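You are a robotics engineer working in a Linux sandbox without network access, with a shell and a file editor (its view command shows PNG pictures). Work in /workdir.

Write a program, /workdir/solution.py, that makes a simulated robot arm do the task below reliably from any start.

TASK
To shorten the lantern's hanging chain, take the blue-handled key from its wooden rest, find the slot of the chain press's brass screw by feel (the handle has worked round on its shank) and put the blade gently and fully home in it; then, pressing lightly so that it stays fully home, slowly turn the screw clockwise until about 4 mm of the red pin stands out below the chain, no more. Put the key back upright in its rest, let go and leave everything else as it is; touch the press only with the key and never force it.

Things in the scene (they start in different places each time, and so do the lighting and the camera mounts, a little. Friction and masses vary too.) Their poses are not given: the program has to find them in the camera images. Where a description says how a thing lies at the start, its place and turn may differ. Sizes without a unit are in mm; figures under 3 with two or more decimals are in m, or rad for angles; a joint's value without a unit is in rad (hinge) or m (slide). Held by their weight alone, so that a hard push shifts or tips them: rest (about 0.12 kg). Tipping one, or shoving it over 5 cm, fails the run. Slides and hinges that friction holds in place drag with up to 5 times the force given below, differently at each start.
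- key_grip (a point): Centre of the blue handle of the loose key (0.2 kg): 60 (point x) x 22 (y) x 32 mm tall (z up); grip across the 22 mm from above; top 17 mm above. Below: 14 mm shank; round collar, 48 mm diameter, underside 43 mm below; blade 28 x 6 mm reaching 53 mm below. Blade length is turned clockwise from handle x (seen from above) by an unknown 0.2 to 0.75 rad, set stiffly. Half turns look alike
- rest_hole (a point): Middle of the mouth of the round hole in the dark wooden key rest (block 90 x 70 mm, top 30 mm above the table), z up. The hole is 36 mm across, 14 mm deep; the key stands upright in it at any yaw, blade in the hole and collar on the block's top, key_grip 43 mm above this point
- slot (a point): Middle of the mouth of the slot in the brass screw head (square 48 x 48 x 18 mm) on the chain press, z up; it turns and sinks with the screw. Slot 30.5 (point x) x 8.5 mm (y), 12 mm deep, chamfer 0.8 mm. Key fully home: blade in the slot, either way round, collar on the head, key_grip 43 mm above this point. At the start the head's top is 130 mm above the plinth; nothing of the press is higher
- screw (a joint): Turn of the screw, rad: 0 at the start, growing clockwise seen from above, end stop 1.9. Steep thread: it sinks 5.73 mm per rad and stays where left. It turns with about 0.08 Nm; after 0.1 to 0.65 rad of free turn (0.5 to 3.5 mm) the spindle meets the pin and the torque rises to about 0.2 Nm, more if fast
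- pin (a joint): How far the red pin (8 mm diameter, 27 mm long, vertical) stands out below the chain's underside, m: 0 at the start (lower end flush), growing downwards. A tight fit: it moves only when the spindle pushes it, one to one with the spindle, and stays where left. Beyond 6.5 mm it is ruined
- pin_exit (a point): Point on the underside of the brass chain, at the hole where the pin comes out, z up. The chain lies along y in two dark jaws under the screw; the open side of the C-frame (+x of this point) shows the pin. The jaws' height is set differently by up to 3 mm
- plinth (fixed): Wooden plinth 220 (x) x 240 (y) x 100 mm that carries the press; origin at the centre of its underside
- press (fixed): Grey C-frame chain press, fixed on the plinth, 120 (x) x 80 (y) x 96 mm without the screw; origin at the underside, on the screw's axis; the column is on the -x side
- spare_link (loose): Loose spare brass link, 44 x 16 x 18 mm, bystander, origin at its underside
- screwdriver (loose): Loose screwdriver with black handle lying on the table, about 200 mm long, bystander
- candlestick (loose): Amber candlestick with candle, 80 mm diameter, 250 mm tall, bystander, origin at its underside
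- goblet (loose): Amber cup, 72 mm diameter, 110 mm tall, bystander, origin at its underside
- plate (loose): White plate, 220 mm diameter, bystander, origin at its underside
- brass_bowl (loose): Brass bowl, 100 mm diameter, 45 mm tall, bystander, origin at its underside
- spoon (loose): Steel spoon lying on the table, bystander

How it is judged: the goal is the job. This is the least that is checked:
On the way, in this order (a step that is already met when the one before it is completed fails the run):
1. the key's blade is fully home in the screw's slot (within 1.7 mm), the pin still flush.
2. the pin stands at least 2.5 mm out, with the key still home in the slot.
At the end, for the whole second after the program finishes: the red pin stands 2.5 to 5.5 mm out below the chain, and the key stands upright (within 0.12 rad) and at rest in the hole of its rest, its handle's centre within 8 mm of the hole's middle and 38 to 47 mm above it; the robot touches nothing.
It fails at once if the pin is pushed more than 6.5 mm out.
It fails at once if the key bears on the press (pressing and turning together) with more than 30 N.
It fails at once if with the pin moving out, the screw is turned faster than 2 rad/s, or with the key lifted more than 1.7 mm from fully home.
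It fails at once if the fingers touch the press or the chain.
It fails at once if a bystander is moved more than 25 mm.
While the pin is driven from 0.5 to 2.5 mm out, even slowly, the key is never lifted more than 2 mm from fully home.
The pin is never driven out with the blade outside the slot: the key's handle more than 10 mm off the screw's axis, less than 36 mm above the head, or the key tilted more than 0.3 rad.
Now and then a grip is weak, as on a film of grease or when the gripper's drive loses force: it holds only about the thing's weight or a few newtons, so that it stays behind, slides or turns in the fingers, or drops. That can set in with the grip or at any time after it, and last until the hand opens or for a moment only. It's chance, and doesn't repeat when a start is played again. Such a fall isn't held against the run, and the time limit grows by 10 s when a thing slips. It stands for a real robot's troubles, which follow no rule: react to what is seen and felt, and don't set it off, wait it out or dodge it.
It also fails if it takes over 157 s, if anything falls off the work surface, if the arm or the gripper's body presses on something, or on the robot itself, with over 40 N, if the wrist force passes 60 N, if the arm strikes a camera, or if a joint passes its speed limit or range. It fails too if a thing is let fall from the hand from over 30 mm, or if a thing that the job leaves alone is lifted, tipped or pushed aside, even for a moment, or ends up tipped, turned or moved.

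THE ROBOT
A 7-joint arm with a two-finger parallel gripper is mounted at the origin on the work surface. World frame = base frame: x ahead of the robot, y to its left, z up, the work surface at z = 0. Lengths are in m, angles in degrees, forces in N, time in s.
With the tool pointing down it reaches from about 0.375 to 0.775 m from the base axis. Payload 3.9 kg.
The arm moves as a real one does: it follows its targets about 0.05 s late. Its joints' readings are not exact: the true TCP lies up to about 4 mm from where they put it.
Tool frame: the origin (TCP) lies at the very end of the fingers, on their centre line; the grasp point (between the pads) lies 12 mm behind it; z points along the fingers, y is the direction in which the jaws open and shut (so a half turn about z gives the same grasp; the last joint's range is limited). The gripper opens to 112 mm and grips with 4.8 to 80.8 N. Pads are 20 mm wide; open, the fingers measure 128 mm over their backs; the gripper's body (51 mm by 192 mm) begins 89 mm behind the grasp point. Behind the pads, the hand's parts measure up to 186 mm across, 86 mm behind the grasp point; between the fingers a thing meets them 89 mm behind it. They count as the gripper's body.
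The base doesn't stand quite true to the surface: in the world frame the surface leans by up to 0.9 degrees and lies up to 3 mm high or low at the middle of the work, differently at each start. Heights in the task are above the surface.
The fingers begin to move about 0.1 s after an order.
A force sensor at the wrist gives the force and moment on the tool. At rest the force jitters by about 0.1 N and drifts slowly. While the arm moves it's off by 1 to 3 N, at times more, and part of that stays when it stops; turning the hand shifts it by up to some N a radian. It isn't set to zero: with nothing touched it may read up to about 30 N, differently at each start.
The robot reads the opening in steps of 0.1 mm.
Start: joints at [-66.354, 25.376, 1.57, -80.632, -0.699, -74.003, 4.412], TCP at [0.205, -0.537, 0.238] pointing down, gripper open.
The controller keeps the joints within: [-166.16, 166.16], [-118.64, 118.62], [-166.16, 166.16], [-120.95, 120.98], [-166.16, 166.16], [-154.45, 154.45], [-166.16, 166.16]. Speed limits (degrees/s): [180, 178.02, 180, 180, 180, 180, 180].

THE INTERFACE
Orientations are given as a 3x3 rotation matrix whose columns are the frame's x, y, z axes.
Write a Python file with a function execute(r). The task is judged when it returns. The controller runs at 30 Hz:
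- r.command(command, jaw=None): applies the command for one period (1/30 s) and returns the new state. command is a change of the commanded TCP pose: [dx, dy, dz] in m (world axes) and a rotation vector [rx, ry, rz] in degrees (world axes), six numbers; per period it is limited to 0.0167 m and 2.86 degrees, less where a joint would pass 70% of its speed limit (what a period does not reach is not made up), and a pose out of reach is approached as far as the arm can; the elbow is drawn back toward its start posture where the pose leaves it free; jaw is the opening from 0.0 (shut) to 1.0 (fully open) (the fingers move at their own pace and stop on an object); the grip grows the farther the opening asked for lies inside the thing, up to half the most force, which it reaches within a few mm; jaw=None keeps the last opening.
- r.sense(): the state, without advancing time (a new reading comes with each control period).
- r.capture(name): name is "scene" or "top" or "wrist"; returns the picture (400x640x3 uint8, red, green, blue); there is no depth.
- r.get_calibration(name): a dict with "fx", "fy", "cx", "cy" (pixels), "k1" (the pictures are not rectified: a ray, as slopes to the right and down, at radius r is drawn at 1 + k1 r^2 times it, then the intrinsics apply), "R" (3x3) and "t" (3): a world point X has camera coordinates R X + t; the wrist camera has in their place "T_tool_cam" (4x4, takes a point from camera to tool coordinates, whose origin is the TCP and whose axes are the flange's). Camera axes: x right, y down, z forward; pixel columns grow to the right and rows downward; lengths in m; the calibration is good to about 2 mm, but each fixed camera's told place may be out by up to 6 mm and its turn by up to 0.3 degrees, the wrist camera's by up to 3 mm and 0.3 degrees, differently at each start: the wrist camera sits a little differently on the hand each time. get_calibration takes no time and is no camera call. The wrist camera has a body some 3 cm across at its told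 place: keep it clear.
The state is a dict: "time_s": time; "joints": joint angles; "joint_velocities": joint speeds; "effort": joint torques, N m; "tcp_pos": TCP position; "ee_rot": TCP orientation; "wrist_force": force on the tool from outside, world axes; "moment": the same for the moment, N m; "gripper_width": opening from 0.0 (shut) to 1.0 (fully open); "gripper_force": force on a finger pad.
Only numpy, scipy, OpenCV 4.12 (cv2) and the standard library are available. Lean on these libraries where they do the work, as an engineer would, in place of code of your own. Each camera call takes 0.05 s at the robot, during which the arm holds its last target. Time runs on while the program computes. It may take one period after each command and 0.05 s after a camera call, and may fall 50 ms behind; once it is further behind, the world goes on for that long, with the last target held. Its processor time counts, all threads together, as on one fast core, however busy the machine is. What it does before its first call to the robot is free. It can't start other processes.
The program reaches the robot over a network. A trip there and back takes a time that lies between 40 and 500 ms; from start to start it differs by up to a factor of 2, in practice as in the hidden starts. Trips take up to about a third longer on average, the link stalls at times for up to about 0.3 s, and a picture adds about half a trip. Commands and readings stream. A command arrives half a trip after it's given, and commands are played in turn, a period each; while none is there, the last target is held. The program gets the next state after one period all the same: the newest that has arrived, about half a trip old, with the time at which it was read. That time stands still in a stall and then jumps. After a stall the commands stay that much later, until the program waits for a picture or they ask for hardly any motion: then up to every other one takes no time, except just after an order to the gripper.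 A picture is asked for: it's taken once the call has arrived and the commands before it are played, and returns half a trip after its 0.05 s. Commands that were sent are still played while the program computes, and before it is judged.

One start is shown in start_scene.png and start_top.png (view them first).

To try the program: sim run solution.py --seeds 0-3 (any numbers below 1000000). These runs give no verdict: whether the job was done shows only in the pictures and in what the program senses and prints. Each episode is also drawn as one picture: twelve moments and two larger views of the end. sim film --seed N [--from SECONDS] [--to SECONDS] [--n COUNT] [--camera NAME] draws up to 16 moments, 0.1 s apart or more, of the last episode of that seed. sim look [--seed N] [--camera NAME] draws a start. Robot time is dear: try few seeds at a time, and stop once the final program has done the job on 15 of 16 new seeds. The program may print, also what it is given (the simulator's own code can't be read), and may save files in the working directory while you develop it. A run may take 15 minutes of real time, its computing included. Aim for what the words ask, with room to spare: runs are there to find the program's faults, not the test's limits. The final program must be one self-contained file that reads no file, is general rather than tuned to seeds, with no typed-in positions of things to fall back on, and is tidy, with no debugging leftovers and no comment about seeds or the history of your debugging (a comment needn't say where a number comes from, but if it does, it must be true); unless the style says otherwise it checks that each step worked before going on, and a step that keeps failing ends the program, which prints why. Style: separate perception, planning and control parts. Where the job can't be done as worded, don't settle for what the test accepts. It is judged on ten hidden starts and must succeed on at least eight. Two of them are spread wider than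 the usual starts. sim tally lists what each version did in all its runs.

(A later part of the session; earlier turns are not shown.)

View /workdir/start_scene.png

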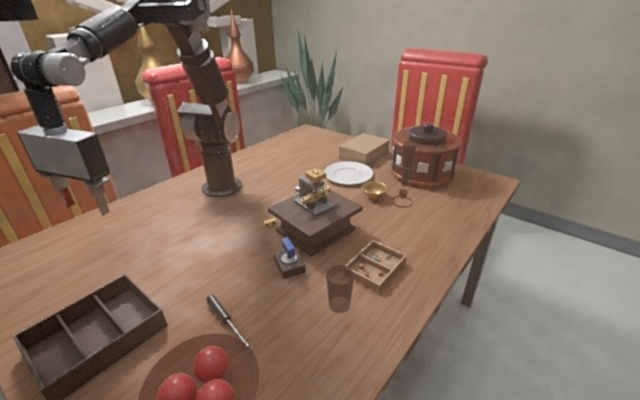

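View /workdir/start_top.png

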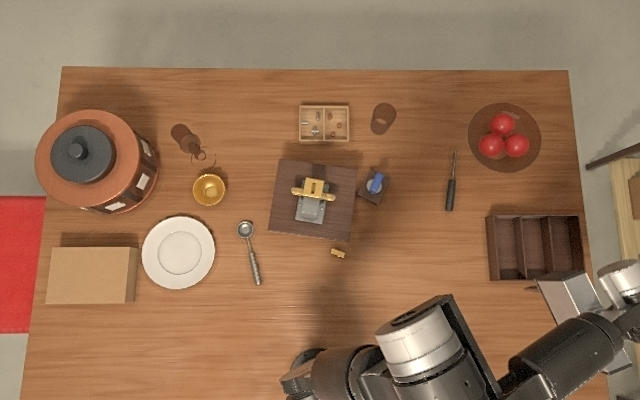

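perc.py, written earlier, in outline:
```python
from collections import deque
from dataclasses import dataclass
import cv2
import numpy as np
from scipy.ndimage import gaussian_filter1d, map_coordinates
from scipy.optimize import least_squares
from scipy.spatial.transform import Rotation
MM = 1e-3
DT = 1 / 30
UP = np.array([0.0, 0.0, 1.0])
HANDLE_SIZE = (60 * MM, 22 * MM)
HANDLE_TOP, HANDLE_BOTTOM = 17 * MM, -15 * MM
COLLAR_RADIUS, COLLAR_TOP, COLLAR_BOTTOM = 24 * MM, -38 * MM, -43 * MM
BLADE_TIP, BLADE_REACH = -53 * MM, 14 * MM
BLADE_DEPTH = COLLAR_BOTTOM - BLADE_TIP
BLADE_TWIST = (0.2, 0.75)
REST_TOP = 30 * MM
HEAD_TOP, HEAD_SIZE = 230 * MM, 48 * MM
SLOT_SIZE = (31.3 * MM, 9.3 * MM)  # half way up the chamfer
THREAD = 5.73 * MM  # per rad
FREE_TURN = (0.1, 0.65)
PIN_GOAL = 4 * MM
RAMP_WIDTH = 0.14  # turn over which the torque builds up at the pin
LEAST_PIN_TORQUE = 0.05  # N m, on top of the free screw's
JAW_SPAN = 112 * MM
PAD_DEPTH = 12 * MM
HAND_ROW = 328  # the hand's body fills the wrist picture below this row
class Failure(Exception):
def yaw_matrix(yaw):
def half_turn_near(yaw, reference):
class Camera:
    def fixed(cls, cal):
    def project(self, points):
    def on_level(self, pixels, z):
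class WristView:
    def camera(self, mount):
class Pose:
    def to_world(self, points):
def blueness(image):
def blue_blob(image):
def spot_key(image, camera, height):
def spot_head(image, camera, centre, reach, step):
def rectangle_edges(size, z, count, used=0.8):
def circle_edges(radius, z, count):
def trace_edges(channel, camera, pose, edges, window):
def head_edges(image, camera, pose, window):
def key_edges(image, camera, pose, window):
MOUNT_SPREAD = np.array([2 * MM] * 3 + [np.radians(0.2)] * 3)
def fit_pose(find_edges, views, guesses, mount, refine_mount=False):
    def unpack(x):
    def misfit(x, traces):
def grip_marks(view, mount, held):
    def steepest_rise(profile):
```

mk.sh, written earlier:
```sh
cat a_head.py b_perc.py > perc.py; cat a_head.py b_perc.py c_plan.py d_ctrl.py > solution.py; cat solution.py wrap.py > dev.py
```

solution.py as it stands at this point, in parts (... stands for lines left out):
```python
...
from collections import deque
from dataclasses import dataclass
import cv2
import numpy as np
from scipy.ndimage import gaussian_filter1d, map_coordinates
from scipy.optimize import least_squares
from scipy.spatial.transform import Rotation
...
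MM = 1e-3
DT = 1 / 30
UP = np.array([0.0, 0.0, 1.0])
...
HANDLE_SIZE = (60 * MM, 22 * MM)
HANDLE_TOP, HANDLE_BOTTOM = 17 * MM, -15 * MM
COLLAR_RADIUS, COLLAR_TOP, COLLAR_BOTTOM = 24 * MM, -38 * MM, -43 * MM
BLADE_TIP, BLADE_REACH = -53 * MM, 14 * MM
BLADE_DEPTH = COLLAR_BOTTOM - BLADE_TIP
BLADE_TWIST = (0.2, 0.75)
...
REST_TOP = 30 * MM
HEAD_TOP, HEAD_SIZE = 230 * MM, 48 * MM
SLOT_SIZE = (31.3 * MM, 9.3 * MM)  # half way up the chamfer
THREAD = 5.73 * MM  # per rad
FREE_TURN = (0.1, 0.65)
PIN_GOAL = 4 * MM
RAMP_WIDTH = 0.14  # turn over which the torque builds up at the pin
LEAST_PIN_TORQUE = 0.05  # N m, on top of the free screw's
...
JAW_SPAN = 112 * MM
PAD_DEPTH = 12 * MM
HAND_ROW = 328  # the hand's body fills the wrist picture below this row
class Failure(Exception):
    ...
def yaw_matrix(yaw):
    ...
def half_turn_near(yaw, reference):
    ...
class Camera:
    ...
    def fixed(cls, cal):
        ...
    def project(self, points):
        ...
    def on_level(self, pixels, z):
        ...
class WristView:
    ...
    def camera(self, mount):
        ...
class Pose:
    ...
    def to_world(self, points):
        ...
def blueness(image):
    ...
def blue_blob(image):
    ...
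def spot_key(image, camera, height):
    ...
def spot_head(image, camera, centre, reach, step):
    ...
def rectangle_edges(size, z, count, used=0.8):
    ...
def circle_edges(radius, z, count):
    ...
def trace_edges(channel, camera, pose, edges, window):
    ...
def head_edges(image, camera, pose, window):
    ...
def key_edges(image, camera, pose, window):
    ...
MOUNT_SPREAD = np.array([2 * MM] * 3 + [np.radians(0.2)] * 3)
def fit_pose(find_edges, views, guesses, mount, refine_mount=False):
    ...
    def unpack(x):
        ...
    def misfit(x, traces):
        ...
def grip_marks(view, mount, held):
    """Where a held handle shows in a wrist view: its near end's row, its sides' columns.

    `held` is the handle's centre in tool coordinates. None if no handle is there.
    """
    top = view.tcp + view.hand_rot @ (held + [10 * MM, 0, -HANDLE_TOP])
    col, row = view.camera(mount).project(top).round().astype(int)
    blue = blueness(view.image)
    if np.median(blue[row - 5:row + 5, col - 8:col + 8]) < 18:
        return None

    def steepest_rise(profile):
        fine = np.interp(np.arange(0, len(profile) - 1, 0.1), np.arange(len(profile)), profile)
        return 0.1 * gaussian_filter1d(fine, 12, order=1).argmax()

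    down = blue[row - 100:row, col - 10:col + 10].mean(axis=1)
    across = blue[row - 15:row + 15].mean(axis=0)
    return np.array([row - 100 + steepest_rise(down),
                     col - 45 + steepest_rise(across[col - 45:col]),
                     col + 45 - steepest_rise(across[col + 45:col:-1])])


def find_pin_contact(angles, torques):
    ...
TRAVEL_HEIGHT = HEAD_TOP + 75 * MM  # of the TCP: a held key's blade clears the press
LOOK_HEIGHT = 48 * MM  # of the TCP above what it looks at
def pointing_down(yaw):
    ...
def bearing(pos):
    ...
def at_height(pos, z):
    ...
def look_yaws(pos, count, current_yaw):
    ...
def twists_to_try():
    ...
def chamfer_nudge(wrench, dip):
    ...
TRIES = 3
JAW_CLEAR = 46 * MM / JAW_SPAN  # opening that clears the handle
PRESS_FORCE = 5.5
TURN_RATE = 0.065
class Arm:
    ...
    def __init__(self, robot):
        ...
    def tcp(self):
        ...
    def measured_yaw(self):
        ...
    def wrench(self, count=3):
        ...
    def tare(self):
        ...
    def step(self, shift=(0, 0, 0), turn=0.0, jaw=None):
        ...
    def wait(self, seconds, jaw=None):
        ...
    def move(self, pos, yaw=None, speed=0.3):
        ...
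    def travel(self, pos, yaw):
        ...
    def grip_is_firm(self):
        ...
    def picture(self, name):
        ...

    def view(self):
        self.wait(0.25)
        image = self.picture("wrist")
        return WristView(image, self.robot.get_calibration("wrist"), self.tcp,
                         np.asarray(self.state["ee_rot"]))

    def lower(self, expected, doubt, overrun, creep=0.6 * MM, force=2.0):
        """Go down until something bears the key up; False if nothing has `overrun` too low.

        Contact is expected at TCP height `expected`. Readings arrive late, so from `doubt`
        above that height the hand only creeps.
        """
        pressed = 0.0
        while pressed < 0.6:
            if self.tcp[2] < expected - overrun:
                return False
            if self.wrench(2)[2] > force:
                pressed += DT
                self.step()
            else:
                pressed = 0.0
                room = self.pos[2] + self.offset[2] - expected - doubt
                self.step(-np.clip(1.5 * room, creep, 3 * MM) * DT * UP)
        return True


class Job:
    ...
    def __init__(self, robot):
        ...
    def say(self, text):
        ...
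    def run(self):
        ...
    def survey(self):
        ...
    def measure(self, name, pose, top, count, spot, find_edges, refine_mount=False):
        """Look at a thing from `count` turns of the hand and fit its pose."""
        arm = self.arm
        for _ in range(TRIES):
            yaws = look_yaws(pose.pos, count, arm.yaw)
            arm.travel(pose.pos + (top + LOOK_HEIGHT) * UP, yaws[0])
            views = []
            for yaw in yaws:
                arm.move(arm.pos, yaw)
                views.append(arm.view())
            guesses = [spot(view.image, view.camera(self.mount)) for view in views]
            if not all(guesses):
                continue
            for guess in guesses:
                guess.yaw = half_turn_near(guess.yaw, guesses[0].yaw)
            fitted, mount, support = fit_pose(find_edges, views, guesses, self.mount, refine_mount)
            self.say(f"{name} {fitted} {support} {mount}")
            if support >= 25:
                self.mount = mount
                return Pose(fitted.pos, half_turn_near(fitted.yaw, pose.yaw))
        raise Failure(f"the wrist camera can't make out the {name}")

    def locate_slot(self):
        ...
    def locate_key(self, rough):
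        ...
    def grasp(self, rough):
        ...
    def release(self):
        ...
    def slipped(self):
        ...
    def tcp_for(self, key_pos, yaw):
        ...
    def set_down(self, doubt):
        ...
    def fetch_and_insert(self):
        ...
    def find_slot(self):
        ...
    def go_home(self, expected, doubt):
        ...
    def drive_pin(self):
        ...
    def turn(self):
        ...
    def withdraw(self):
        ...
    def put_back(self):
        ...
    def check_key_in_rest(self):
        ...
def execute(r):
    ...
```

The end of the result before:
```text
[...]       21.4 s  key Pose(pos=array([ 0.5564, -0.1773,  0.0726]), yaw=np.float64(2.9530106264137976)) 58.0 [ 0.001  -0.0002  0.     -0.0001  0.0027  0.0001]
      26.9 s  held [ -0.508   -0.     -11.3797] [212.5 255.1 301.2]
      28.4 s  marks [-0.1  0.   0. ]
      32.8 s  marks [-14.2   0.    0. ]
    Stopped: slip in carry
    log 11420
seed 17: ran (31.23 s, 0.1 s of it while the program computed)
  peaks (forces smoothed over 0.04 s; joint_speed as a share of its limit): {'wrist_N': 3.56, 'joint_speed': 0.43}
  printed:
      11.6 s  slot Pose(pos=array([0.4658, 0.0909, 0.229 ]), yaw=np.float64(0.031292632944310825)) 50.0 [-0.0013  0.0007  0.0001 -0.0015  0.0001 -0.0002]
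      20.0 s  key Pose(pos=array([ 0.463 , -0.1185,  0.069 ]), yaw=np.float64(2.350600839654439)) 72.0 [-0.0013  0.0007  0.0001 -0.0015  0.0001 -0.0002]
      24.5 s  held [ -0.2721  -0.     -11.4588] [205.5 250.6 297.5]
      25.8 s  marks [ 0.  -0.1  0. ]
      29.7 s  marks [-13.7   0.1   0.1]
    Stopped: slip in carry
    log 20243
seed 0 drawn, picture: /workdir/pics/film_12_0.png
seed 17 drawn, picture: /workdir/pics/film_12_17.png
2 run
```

```bash
cd /workdir; cat > t6.py <<'E'
from perc import *
import perc,pickle,sys
np.set_printoptions(precision=2,suppress=True,linewidth=160)
tiles=[]
for f in sys.argv[1:]:
    D=pickle.load(open(f'd/r{f}.pkl','rb')); m=D['job']['mount']; h=Pose(*D['job']['slot'])
    W=[WristView(p[1],D['cal']['wrist'],p[2]['tcp_pos'],p[2]['ee_rot']) for p in D['pics'] if p[0]=='wrist']
    for v in W[:3]:
        c=v.camera(m); u0,v0=(c.project(h.pos)-[56,56]).astype(int)
        im=cv2.resize(v.image[v0:v0+112,u0:u0+112,::-1],None,fx=4,fy=4,interpolation=cv2.INTER_CUBIC)
        for pts,px,nn in head_edges(v.image,c,h,2):
            for a,b in zip(c.project(h.to_world(pts)),px):
                cv2.circle(im,tuple(((b-[u0,v0]+.5)*4).astype(int)),1,(0,0,255),-1);cv2.circle(im,tuple(((a-[u0,v0]+.5)*4).astype(int)),1,(255,0,0),-1)
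        tiles.append(im)
    tiles.append(np.vstack([cv2.resize(v.image[175:255,200:360,::-1],(448,224),interpolation=cv2.INTER_CUBIC) for v in (W[5],W[7])]))
    for v in (W[5],W[7]): print(blueness(v.image)[185:225,270:290].mean(1).round())
cv2.imwrite('m.png',np.vstack([np.hstack(tiles[i:i+4]) for i in range(0,len(tiles),4)]))
E
python3 t6.py 11420 20243
```

View /workdir/m.png

```text
[-34. -34. -34. -33. -33. -32. -31. -30. -28. -27. -24. -21. -15.  -8.  -0.   6.  11.  13.  14.  14.  13.  12.  12.  12.  13.  16.  21.  29.  37.  45.  50.
  53.  54.  55.  56.  57.  58.  58.  59.  58.]
[-87. -87. -87. -86. -85. -83. -82. -80. -78. -75. -69. -60. -48. -34. -20.  -8.   0.   5.   7.   8.   8.   9.   9.  10.  11.  13.  18.  23.  29.  33.  36.
  38.  39.  39.  40.  41.  41.  41.  41.  40.]
[-23. -23. -22. -21. -19. -15.  -9.  -1.   5.  10.  12.  14.  15.  15.  16.  16.  16.  17.  20.  24.  31.  39.  47.  51.  54.  56.  58.  60.  63.  66.  68.
  69.  69.  69.  69.  69.  69.  70.  69.  70.]
[-85. -83. -81. -77. -70. -59. -44. -27. -12.  -1.   5.   8.   9.   9.  10.  10.  10.  11.  13.  17.  23.  29.  33.  36.  38.  38.  38.  39.  39.  40.  41.
  41.  41.  41.  41.  41.  41.  41.  41.  40.]
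```

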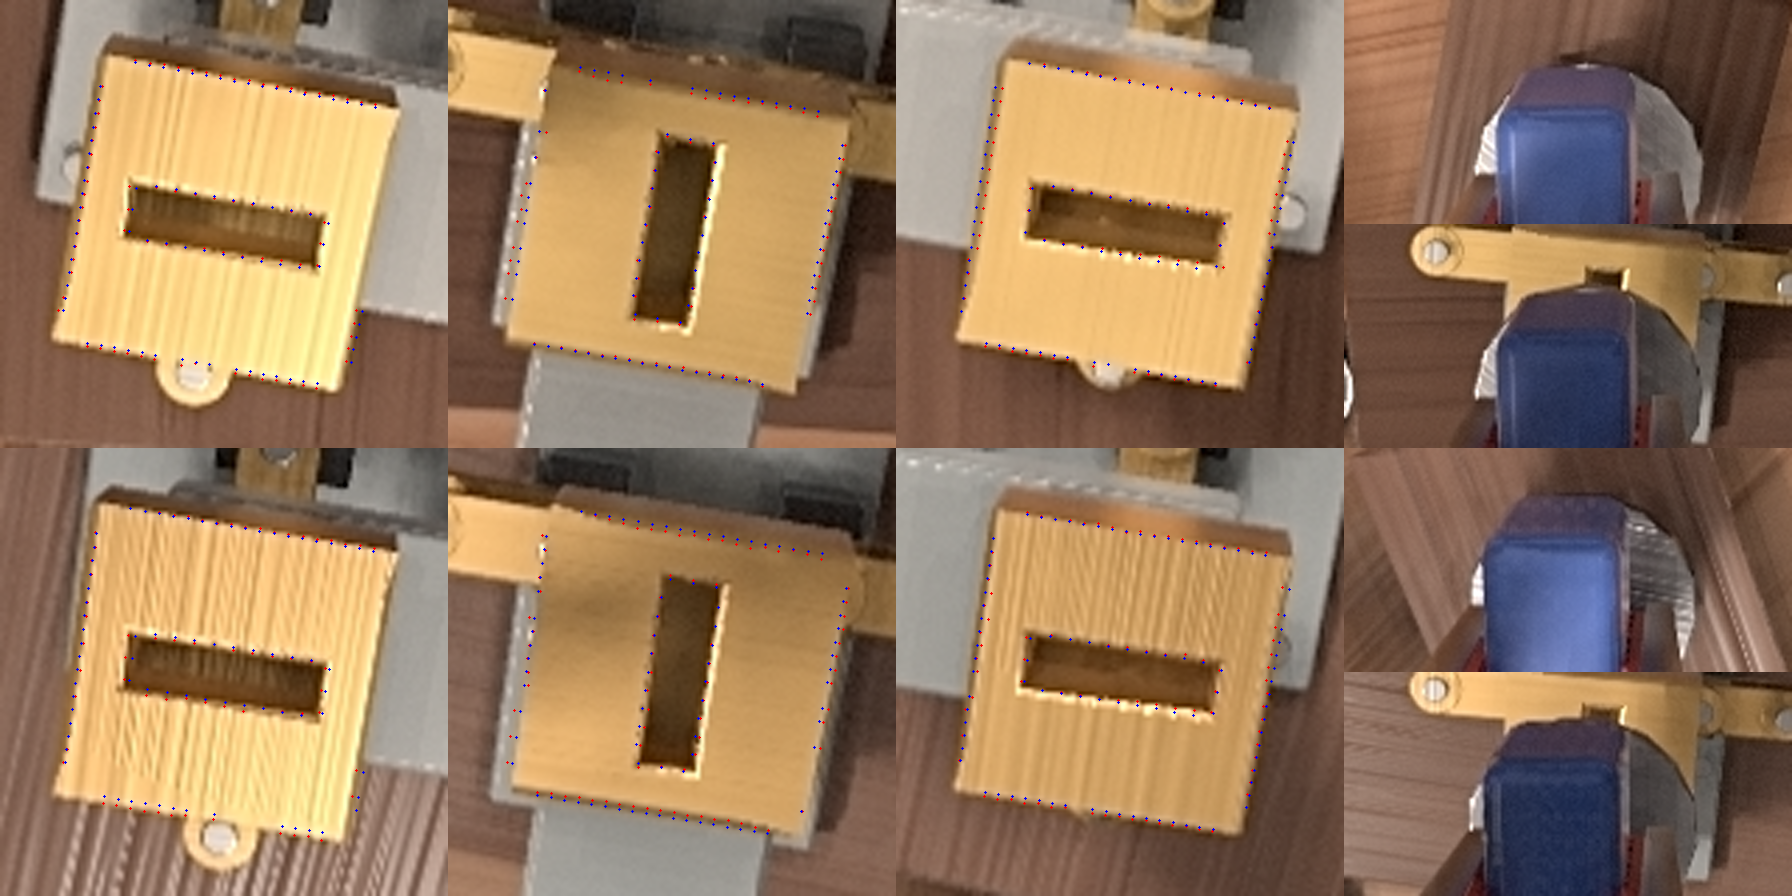

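```bash
cd /workdir; cat > t7.py <<'E'
import pickle,numpy as np,sys
np.set_printoptions(precision=2,suppress=True,linewidth=160)
D=pickle.load(open(f'd/r{sys.argv[1]}.pkl','rb')); L=D['log']
for p in D['pics'][1:6]:
    s=p[2]; print(p[3],s['time_s'],s['joint_velocities'])
    seen=set()
    for l in L:
        if -1.3<l['time_s']-s['time_s']<.8 and round(l['time_s']*8) not in seen:
            seen.add(round(l['time_s']*8)); print('   %.2f'%(l['time_s']-s['time_s']),(l['tcp_pos']-s['tcp_pos'])*1e3,l['joints']-s['joints'])
E
python3 t7.py 11420
```

```text
locate_slot/measure 6.6583 [ 0.09 -0.07  0.05  0.16  0.01  0.11 -0.07]
   -1.20 [-0.08 -0.18 26.26] [-4.33 -1.44  5.51  2.   -1.04 -3.75  1.15]
   -1.08 [ 1.82 -0.82 19.03] [-3.69 -1.15  4.63  1.3  -1.04 -2.44  1.04]
   -0.95 [ 0.73 -0.94  5.35] [-2.94 -0.64  3.68 -0.1  -0.93 -0.71  0.88]
   0.03 [0.02 0.   0.01] [-0. -0. -0.  0. -0.  0. -0.]
   0.18 [0.06 0.02 0.06] [-0.   -0.    0.    0.01  0.    0.    0.  ]
   0.30 [0.08 0.02 0.07] [-0.   -0.   -0.    0.01  0.   -0.    0.  ]
   0.42 [0.34 0.1  0.08] [-0.   -0.    0.    0.01  0.    0.04  0.  ]
   0.55 [0.35 0.1  0.08] [ 0.   -0.   -0.    0.01 -0.    0.05  0.  ]
   0.68 [0.46 0.76 0.31] [ 0.06  0.   -0.04  0.05  0.07  0.05 -0.65]
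   0.79 [0.57 0.67 0.6 ] [ 0.18 -0.   -0.2   0.1   0.1   0.05 -3.06]
locate_slot/measure 9.5583 [-0.09 -0.18  0.   -0.04  1.   -0.02  0.07]
   -1.22 [ 1.81  4.6  -1.65] [-0.56  0.32  0.96  0.21  0.17 -0.02 32.37]
   -1.12 [ 1.81  4.65 -2.23] [-0.93  0.32  1.42  0.12  0.09 -0.01 24.47]
   -0.97 [ 1.81  4.61 -2.22] [-1.29  0.25  1.85  0.03  0.01 -0.   14.69]
   0.03 [-0.05  0.16 -0.  ] [ 0.   -0.    0.   -0.    0.03  0.    0.  ]
   0.13 [-0.11  0.33  0.01] [ 0.   -0.01  0.   -0.    0.06  0.   -0.  ]
   0.28 [-0.13  0.4   0.01] [ 0.   -0.01  0.   -0.    0.07  0.   -0.  ]
   0.38 [-0.15  0.43 -0.  ] [ 0.   -0.01  0.   -0.    0.07 -0.   -0.  ]
   0.58 [-0.23  0.78 -0.02] [ 0.03 -0.01 -0.01 -0.    0.1   0.   -0.14]
   0.68 [-0.7   1.42 -0.06] [ 0.25 -0.01 -0.21 -0.    0.18  0.   -1.32]
   0.77 [-0.88  0.97 -0.05] [ 0.37 -0.01 -0.39 -0.    0.2  -0.   -3.36]
locate_slot/measure 12.4583 [-0.06  0.69 -0.01  0.23  0.18 -0.09  0.04]
   -1.29 [1.49 4.34 1.03] [-0.69 -0.1   1.12  0.05  0.1   0.08 34.96]
   -1.26 [1.47 4.34 0.99] [-0.81 -0.12  1.26  0.02  0.08  0.08 32.43]
   -1.12 [1.52 4.36 0.96] [-1.22 -0.17  1.77 -0.07 -0.02  0.08 22.2 ]
   -0.99 [1.59 4.37 0.96] [-1.45 -0.2   2.05 -0.12 -0.07  0.08 14.24]
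   0.14 [ 0.05  0.11 -0.41] [ 0.    0.06  0.    0.02  0.02 -0.01 -0.  ]
   0.25 [ 0.06  0.16 -0.51] [ 0.    0.08 -0.    0.03  0.03 -0.02 -0.  ]
   0.38 [ 0.07  0.19 -0.55] [ 0.    0.09  0.    0.04  0.03 -0.02  0.  ]
   0.48 [ 0.07  0.21 -0.55] [ 0.    0.09  0.    0.04  0.03 -0.03 -0.  ]
   0.63 [ 0.07  0.22 -0.55] [ 0.    0.09 -0.    0.04  0.03 -0.03 -0.  ]
   0.73 [-0.06  0.89  0.23] [ 0.07  0.1  -0.03  0.18  0.1  -0.19 -0.06]
locate_key/measure 16.8333 [ 0.02  0.12  0.08  0.02 -1.14  0.09  0.02]
   -1.29 [ 0.41 -2.63 81.52] [ -0.46  -4.01   0.33   6.53  -0.14 -10.33   0.2 ]
   -1.26 [ 0.41 -2.61 73.4 ] [-0.43 -3.68  0.28  5.79 -0.12 -9.27  0.18]
   -1.09 [ 0.29 -2.52 35.67] [-0.3  -1.92  0.09  2.65 -0.02 -4.43  0.1 ]
   -0.99 [ 0.14 -2.46 17.76] [-0.27 -0.96  0.04  1.32  0.01 -2.2   0.08]
   -0.87 [ 0.01 -2.11  3.53] [-0.21 -0.16  0.    0.33  0.01 -0.45  0.02]
   0.03 [ 0.01 -0.11  0.02] [-0.   -0.    0.01 -0.   -0.04  0.    0.  ]
   0.17 [ 0.32  0.5  -0.05] [-0.   -0.    0.1  -0.   -0.08  0.    0.  ]
   0.23 [ 0.38  0.6  -0.06] [-0.   -0.    0.11 -0.   -0.09  0.   -0.  ]
   0.37 [ 0.42  0.66 -0.06] [-0.   -0.    0.13 -0.   -0.1  -0.   -0.  ]
   0.48 [ 0.45  0.7  -0.07] [-0.   -0.    0.14 -0.   -0.11  0.   -0.  ]
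   0.62 [ 0.46  0.72 -0.07] [-0.   -0.    0.14 -0.   -0.11  0.    0.  ]
   0.74 [ 0.46  0.72 -0.07] [-0.   -0.    0.14 -0.   -0.11  0.    0.51]
locate_key/measure 21.425 [ 0.09  0.02  0.02 -0.05 -0.01  0.04  0.04]
   -1.29 [-0.04 -0.25  2.48] [  1.92   0.71  -3.39   0.37   2.43  -0.11 -23.94]
   -1.17 [-0.05 -0.26  2.46] [  2.1    0.85  -3.75   0.46   2.7   -0.18 -17.72]
   -1.10 [-0.06 -0.27  2.45] [  2.16   0.89  -3.85   0.49   2.77  -0.2  -14.74]
   -0.98 [-0.06 -0.27  2.45] [  2.17   0.9   -3.88   0.5    2.8   -0.22 -10.14]
   0.03 [ 0.02 -0.   -0.  ] [ 0.  0.  0.  0.  0.  0. -0.]
   0.18 [ 0.06 -0.02  0.  ] [ 0.   -0.   -0.    0.    0.    0.01 -0.  ]
   0.27 [ 0.07 -0.03  0.  ] [ 0.   -0.    0.    0.    0.    0.01 -0.  ]
   0.43 [ 0.09 -0.04 -0.  ] [-0.    0.   -0.   -0.    0.    0.02 -0.  ]
   0.52 [ 0.09 -0.04 -0.  ] [-0.    0.   -0.    0.   -0.    0.02  0.  ]
   0.65 [-0.64 -1.06 -0.31] [-0.06 -0.01  0.04 -0.08 -0.17  0.06  0.12]
```

```bash
cd /workdir; python3 - <<'E'
s=open('b_perc.py').read()
s=s.replace('''    blue = blueness(view.image)
    if np.median''','''    blue = np.maximum(blueness(view.image), 14)  # the same for every background
    if np.median''')
open('b_perc.py','w').write(s)
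s=open('d_ctrl.py').read()
s=s.replace('''        self.wait(0.25)
        image = self.picture("wrist")
''','''        image = self.picture("wrist")
''')
s=s.replace('''    def lower(self''','''    def steady_view(self):
        """A view whose pose can be trusted: the joints creep for a while after a move."""
        view = self.view()
        for _ in range(4):
            before, view = view, self.view()
            if np.linalg.norm(view.tcp - before.tcp) < 0.4 * MM:
                break
        return view

    def lower(self''')
s=s.replace("views.append(arm.view())","views.append(arm.steady_view())")
open('d_ctrl.py','w').write(s)
E
sh mk.sh; cat solution.py pinview.py wrap.py > dev2.py; sim run dev2.py --seeds 0,17; python3 plot.py 11420 20243
```

View /workdir/m.png

```text
seed 0: ran (40.85 s, 0.15 s of it while the program computed)
  peaks (forces smoothed over 0.04 s; joint_speed as a share of its limit): {'wrist_N': 3.26, 'joint_speed': 0.43}
  printed:
      18.3 s  slot Pose(pos=array([0.4961, 0.0828, 0.2284]), yaw=np.float64(-0.013098287013933478)) 57.666666666666664 [ 0.0015  0.0001  0.     -0.0001  0.0026  0.    ]
      28.9 s  key Pose(pos=array([ 0.5562, -0.1772,  0.0712]), yaw=np.float64(2.9559563215027236)) 68.0 [ 0.0015  0.0001  0.     -0.0001  0.0026  0.    ]
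      34.2 s  held [ -0.4029  -0.     -11.3989] [212.5 256.6 298.3]
      35.4 s  marks [ 0.  -0.1  0.1]
      39.3 s  marks [-0.1  0.3 -2. ]
    Stopped: slip in carry
    log 11420
seed 17: ran (110.18 s, 0.23 s of it while the program computed)
  peaks (forces smoothed over 0.04 s; joint_speed as a share of its limit): {'wrist_N': 12.67, 'joint_speed': 0.44}
  printed:
      16.7 s  slot Pose(pos=array([0.4657, 0.0904, 0.2292]), yaw=np.float64(0.05207287668446716)) 49.333333333333336 [-0.0018  0.0008 -0.     -0.0005  0.0004 -0.0003]
      27.6 s  key Pose(pos=array([ 0.4632, -0.119 ,  0.0717]), yaw=np.float64(2.350816183900233)) 75.0 [-0.0018  0.0008 -0.     -0.0005  0.0004 -0.0003]
      32.1 s  held [ -0.2721  -0.     -11.4081] [205.3 253.7 296.6]
      33.3 s  marks [0. 0. 0.]
      36.7 s  marks [-0.1  0.6 -0.1]
      55.4 s  home 0.40 at 0.255 [-0.2872  0.0017  6.0512  0.066   0.0463  0.0104]
      56.1 s  marks [-0.2  0.1  0.1]
      79.8 s  contact 0.690 angle 1.390 sunk 1.224 slack 0.054
      81.7 s  marks [ 0.1 -0.9  0.4]
      86.1 s  marks [0.2 0.  0. ]
      97.4 s  rest True [ 0.12   -0.6229 -1.3879]
      99.7 s  end [ 2.2831 -2.9548  0.    ]
    pinview [ 0.0002 -0.002   0.0006]
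    log 20243
seed 0 drawn, picture: /workdir/pics/film_14_0.png
seed 17 drawn, picture: /workdir/pics/film_14_17.png
2 run
Traceback (most recent call last):
  File "/workdir/plot.py", line 16, in <module>
    idx=[i for i,l in enumerate(L) if any(k in l['tag'] for k in('find_slot','go_home','turn','withdraw'))]; L=L[idx[0]:min(idx[-1],idx[0]+int(30*float(__import__("os").environ.get("T",70))))]
                                                                                                                 ~~~^^^
IndexError: list index out of range
```

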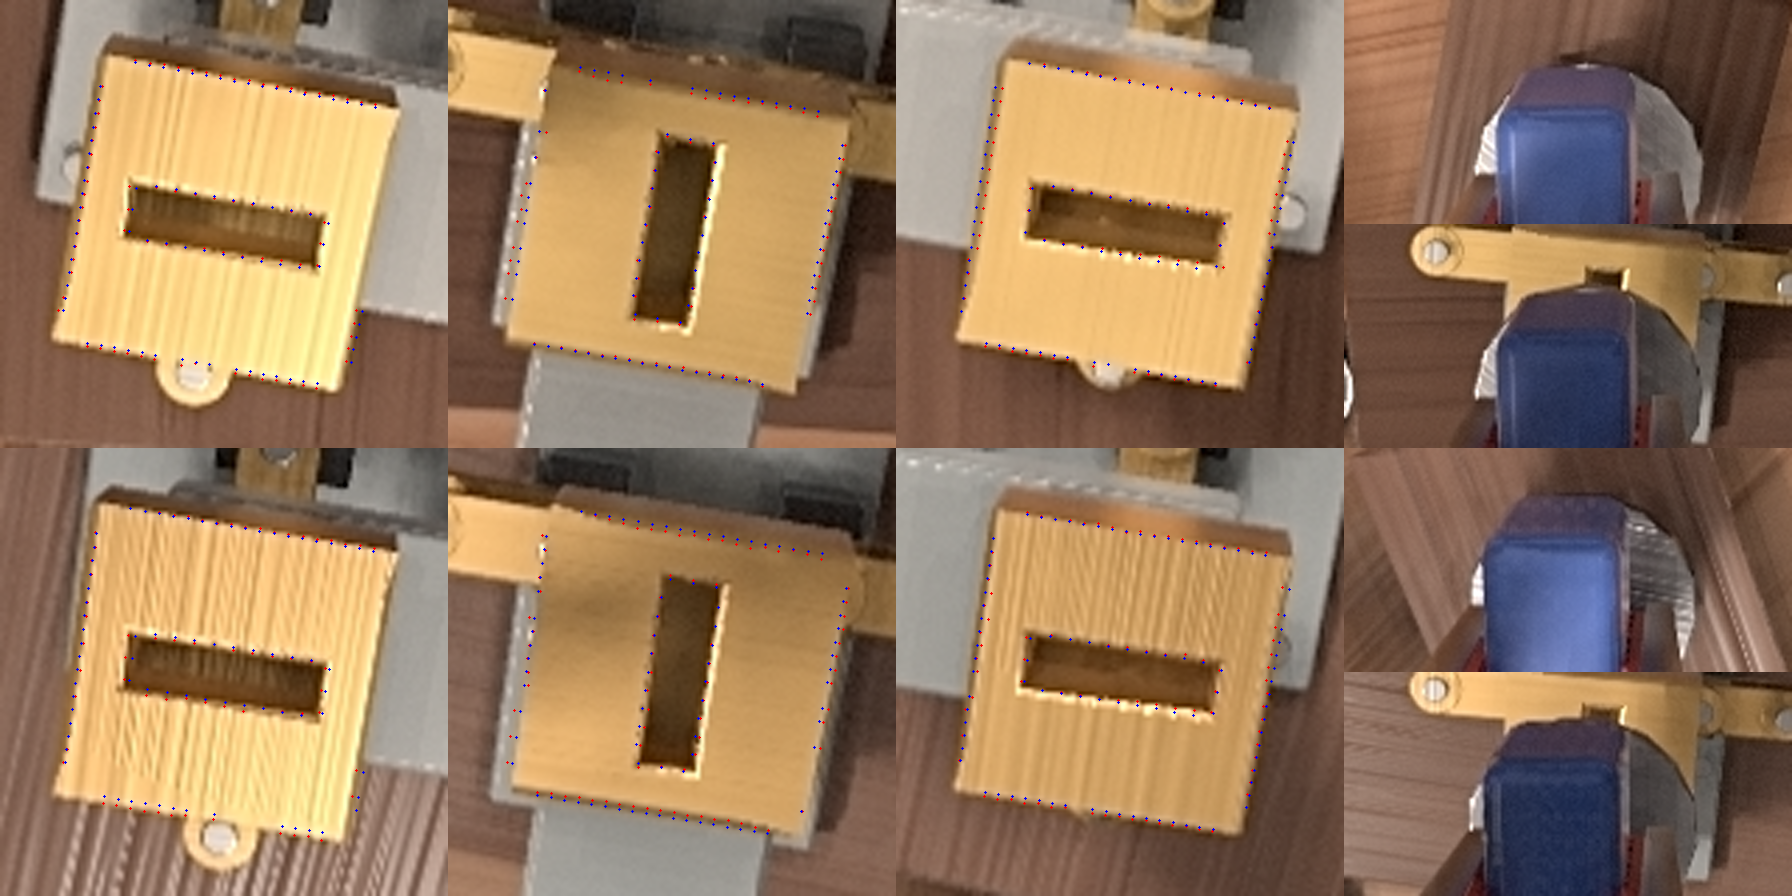

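```bash
cd /workdir; python3 plot.py 20243; cp m.png m2.png; cat > t8.py <<'E'
from perc import *
import pickle,sys
D=pickle.load(open(f'd/r{sys.argv[1]}.pkl','rb')); p=D['pics'][-1]; v=WristView(p[1],D['cal']['wrist'],p[2]['tcp_pos'],p[2]['ee_rot']); c=v.camera(D['job']['mount']); h=Pose(*D['job']['slot'])
pin=h.pos-[0,0,.095]; u,w=c.project(pin); print(u,w,c.pos-pin, 'px/mm',(c.project(pin-[0,0,.004])-[u,w])/4,(c.project(pin+[0,.004,0])-[u,w])/4)
u=int(u);w=int(w)
z=cv2.resize(v.image[w-40:w+40,u-50:u+50,::-1],None,fx=10,fy=10,interpolation=cv2.INTER_CUBIC)
cv2.imwrite('m.png',np.hstack([cv2.resize(v.image[:,130:530,::-1],None,fx=2,fy=2),z]))
E
python3 t8.py 20243
```

View /workdir/m.png

View /workdir/m2.png

```text
287.2955921025398 302.83892817182664 [ 0.26139987 -0.00830021  0.08309284] px/mm [ 0.06341076 -1.44852768] [-1.48069357 -0.01840597]
```

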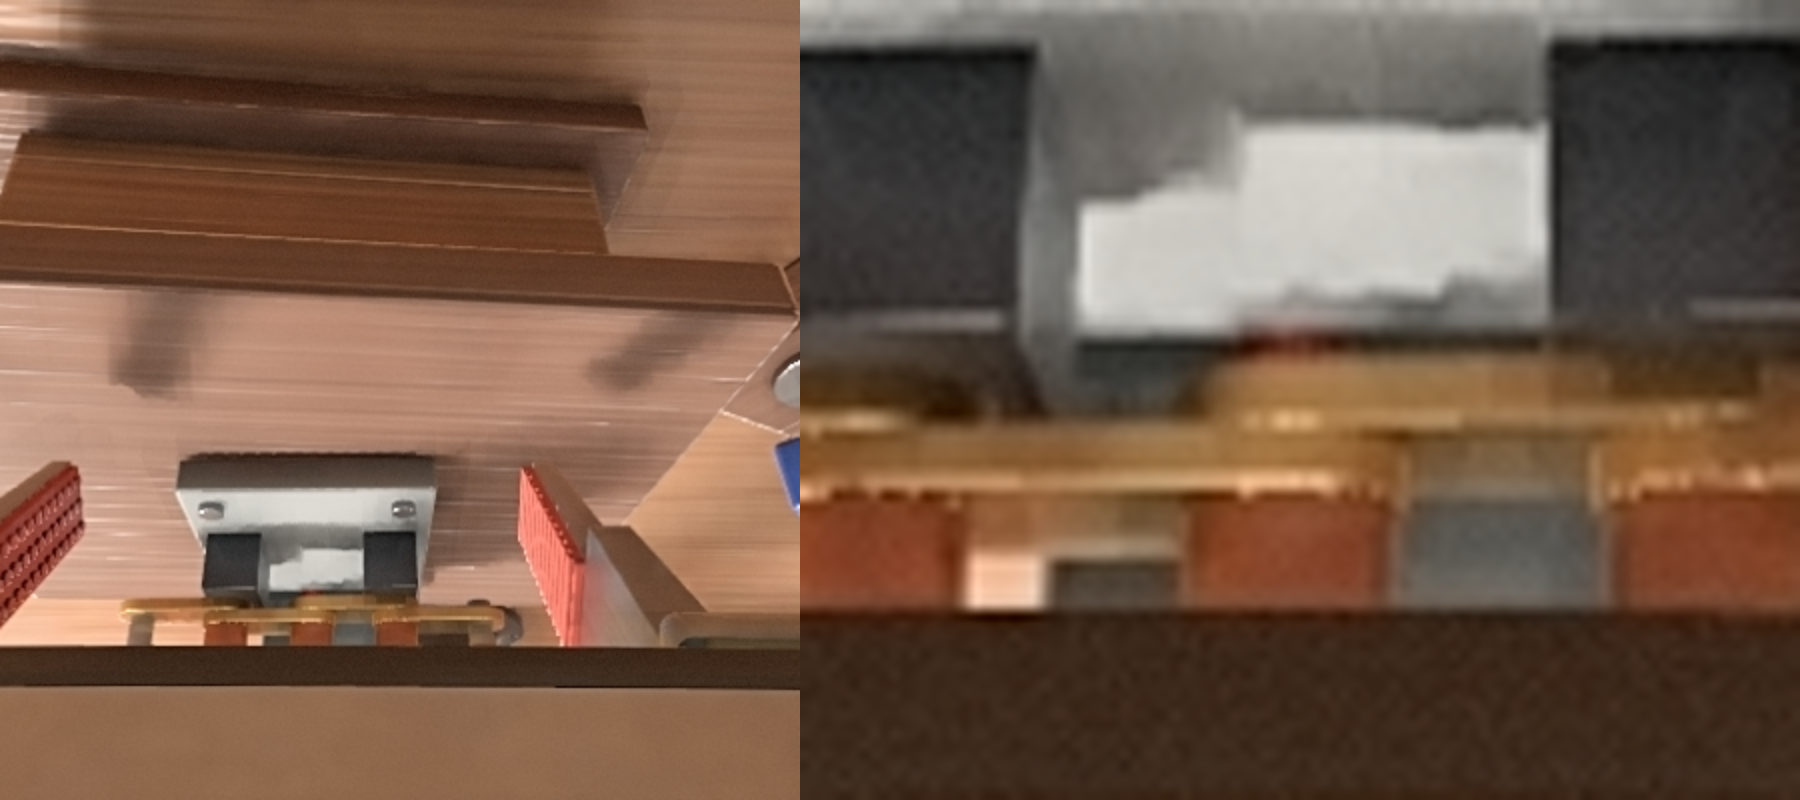

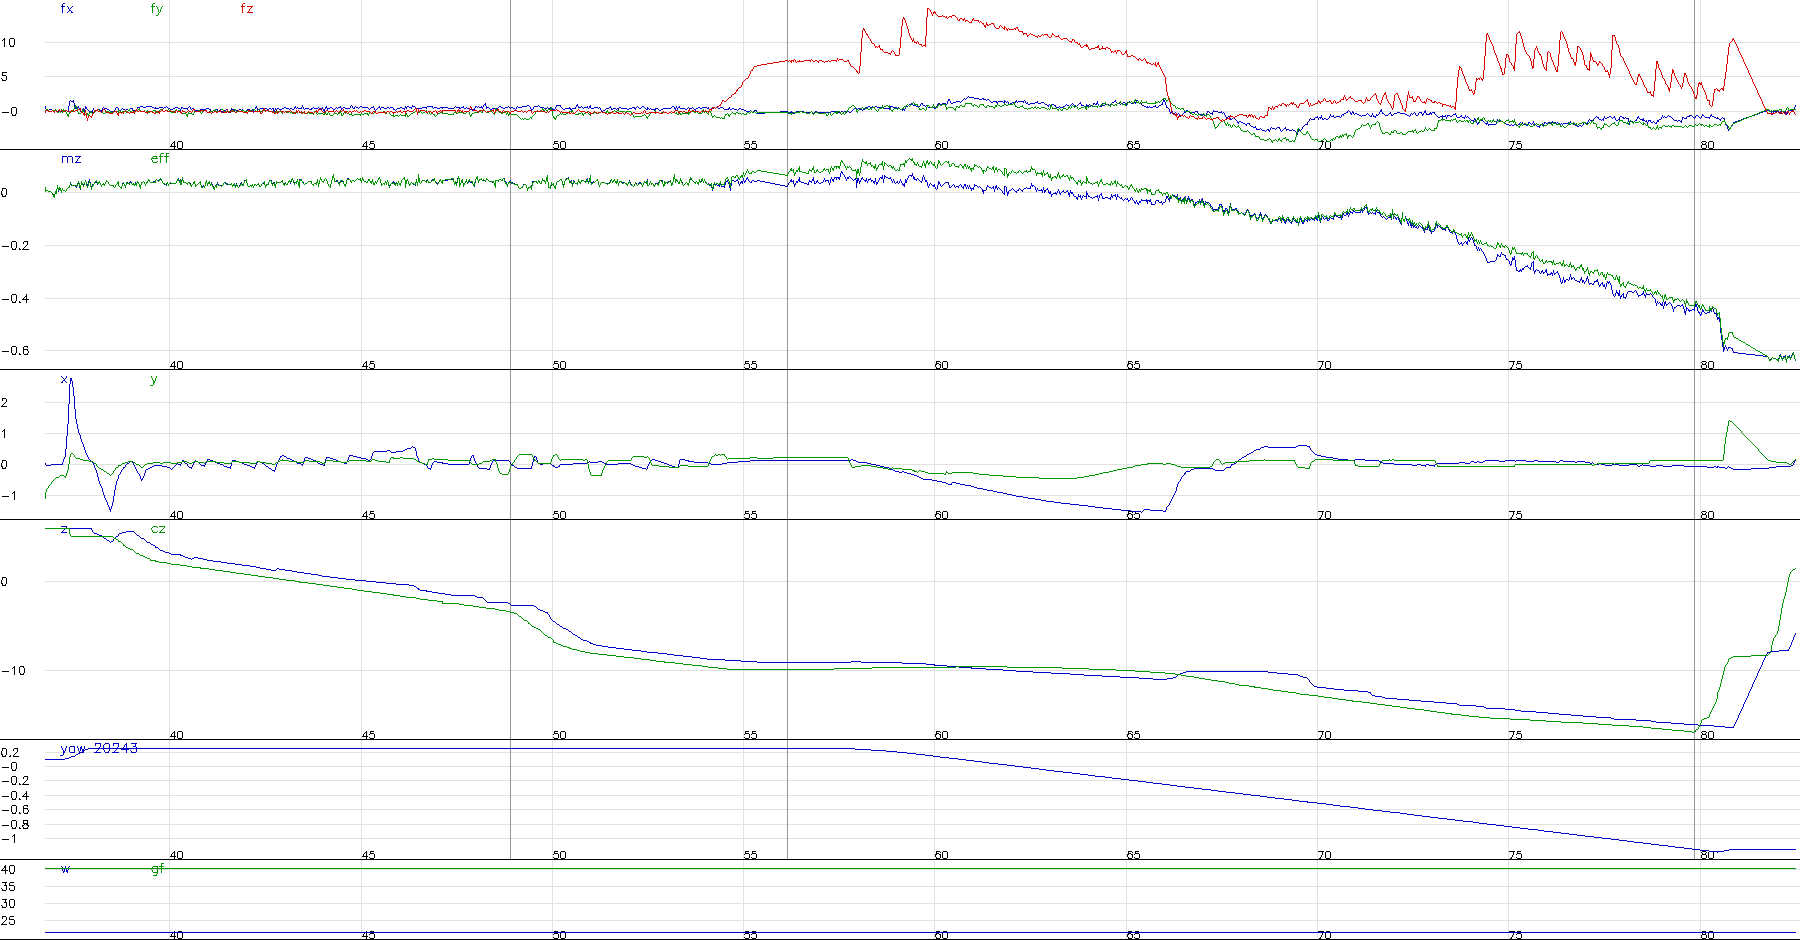

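```bash
cd /workdir; cat > t9.py <<'E'
import pickle,sys,numpy as np,cv2
rows=[]
for f in sys.argv[1:]:
    D=pickle.load(open(f'd/r{f}.pkl','rb')); L=D['log']; g=lambda k:np.array([l[k] for l in L])
    q=np.radians(g('joints')[:,6]); R=g('ee_rot'); yaw=np.arctan2(R[:,1,0],R[:,0,0]); F=g('wrist_force');M=g('moment'); ps=[]
    for X,Y,n in ((q,M[:,2],'mz q7'),(yaw,M[:,2],'mz yaw'),(q,F[:,2],'fz q7'),(q,F[:,0],'fx')):
        im=np.full((400,450,3),255,np.uint8); lo,hi=Y.min(),Y.max()
        if n[0]=='f': lo=np.median(Y)-5;hi=lo+10
        for x,y,l in zip(X,Y,L):
            c=(0,0,255) if 'turn' in l['tag'] else (200,0,0) if 'locate_slot' in l['tag'] else (0,160,0) if 'locate_key' in l['tag'] else (120,)*3
            cv2.circle(im,(int(225+x*110),int(390-(y-lo)/(hi-lo)*370)),1,c,-1)
        cv2.putText(im,f'{n} {lo:.2f}..{hi:.2f}',(5,15),0,.5,(0,0,0)); im[:,0]=0;im[0]=0; ps.append(im)
    rows.append(np.hstack(ps))
cv2.imwrite('m.png',np.vstack(rows))
E
python3 t9.py 20243 34782 11420
```

View /workdir/m.png

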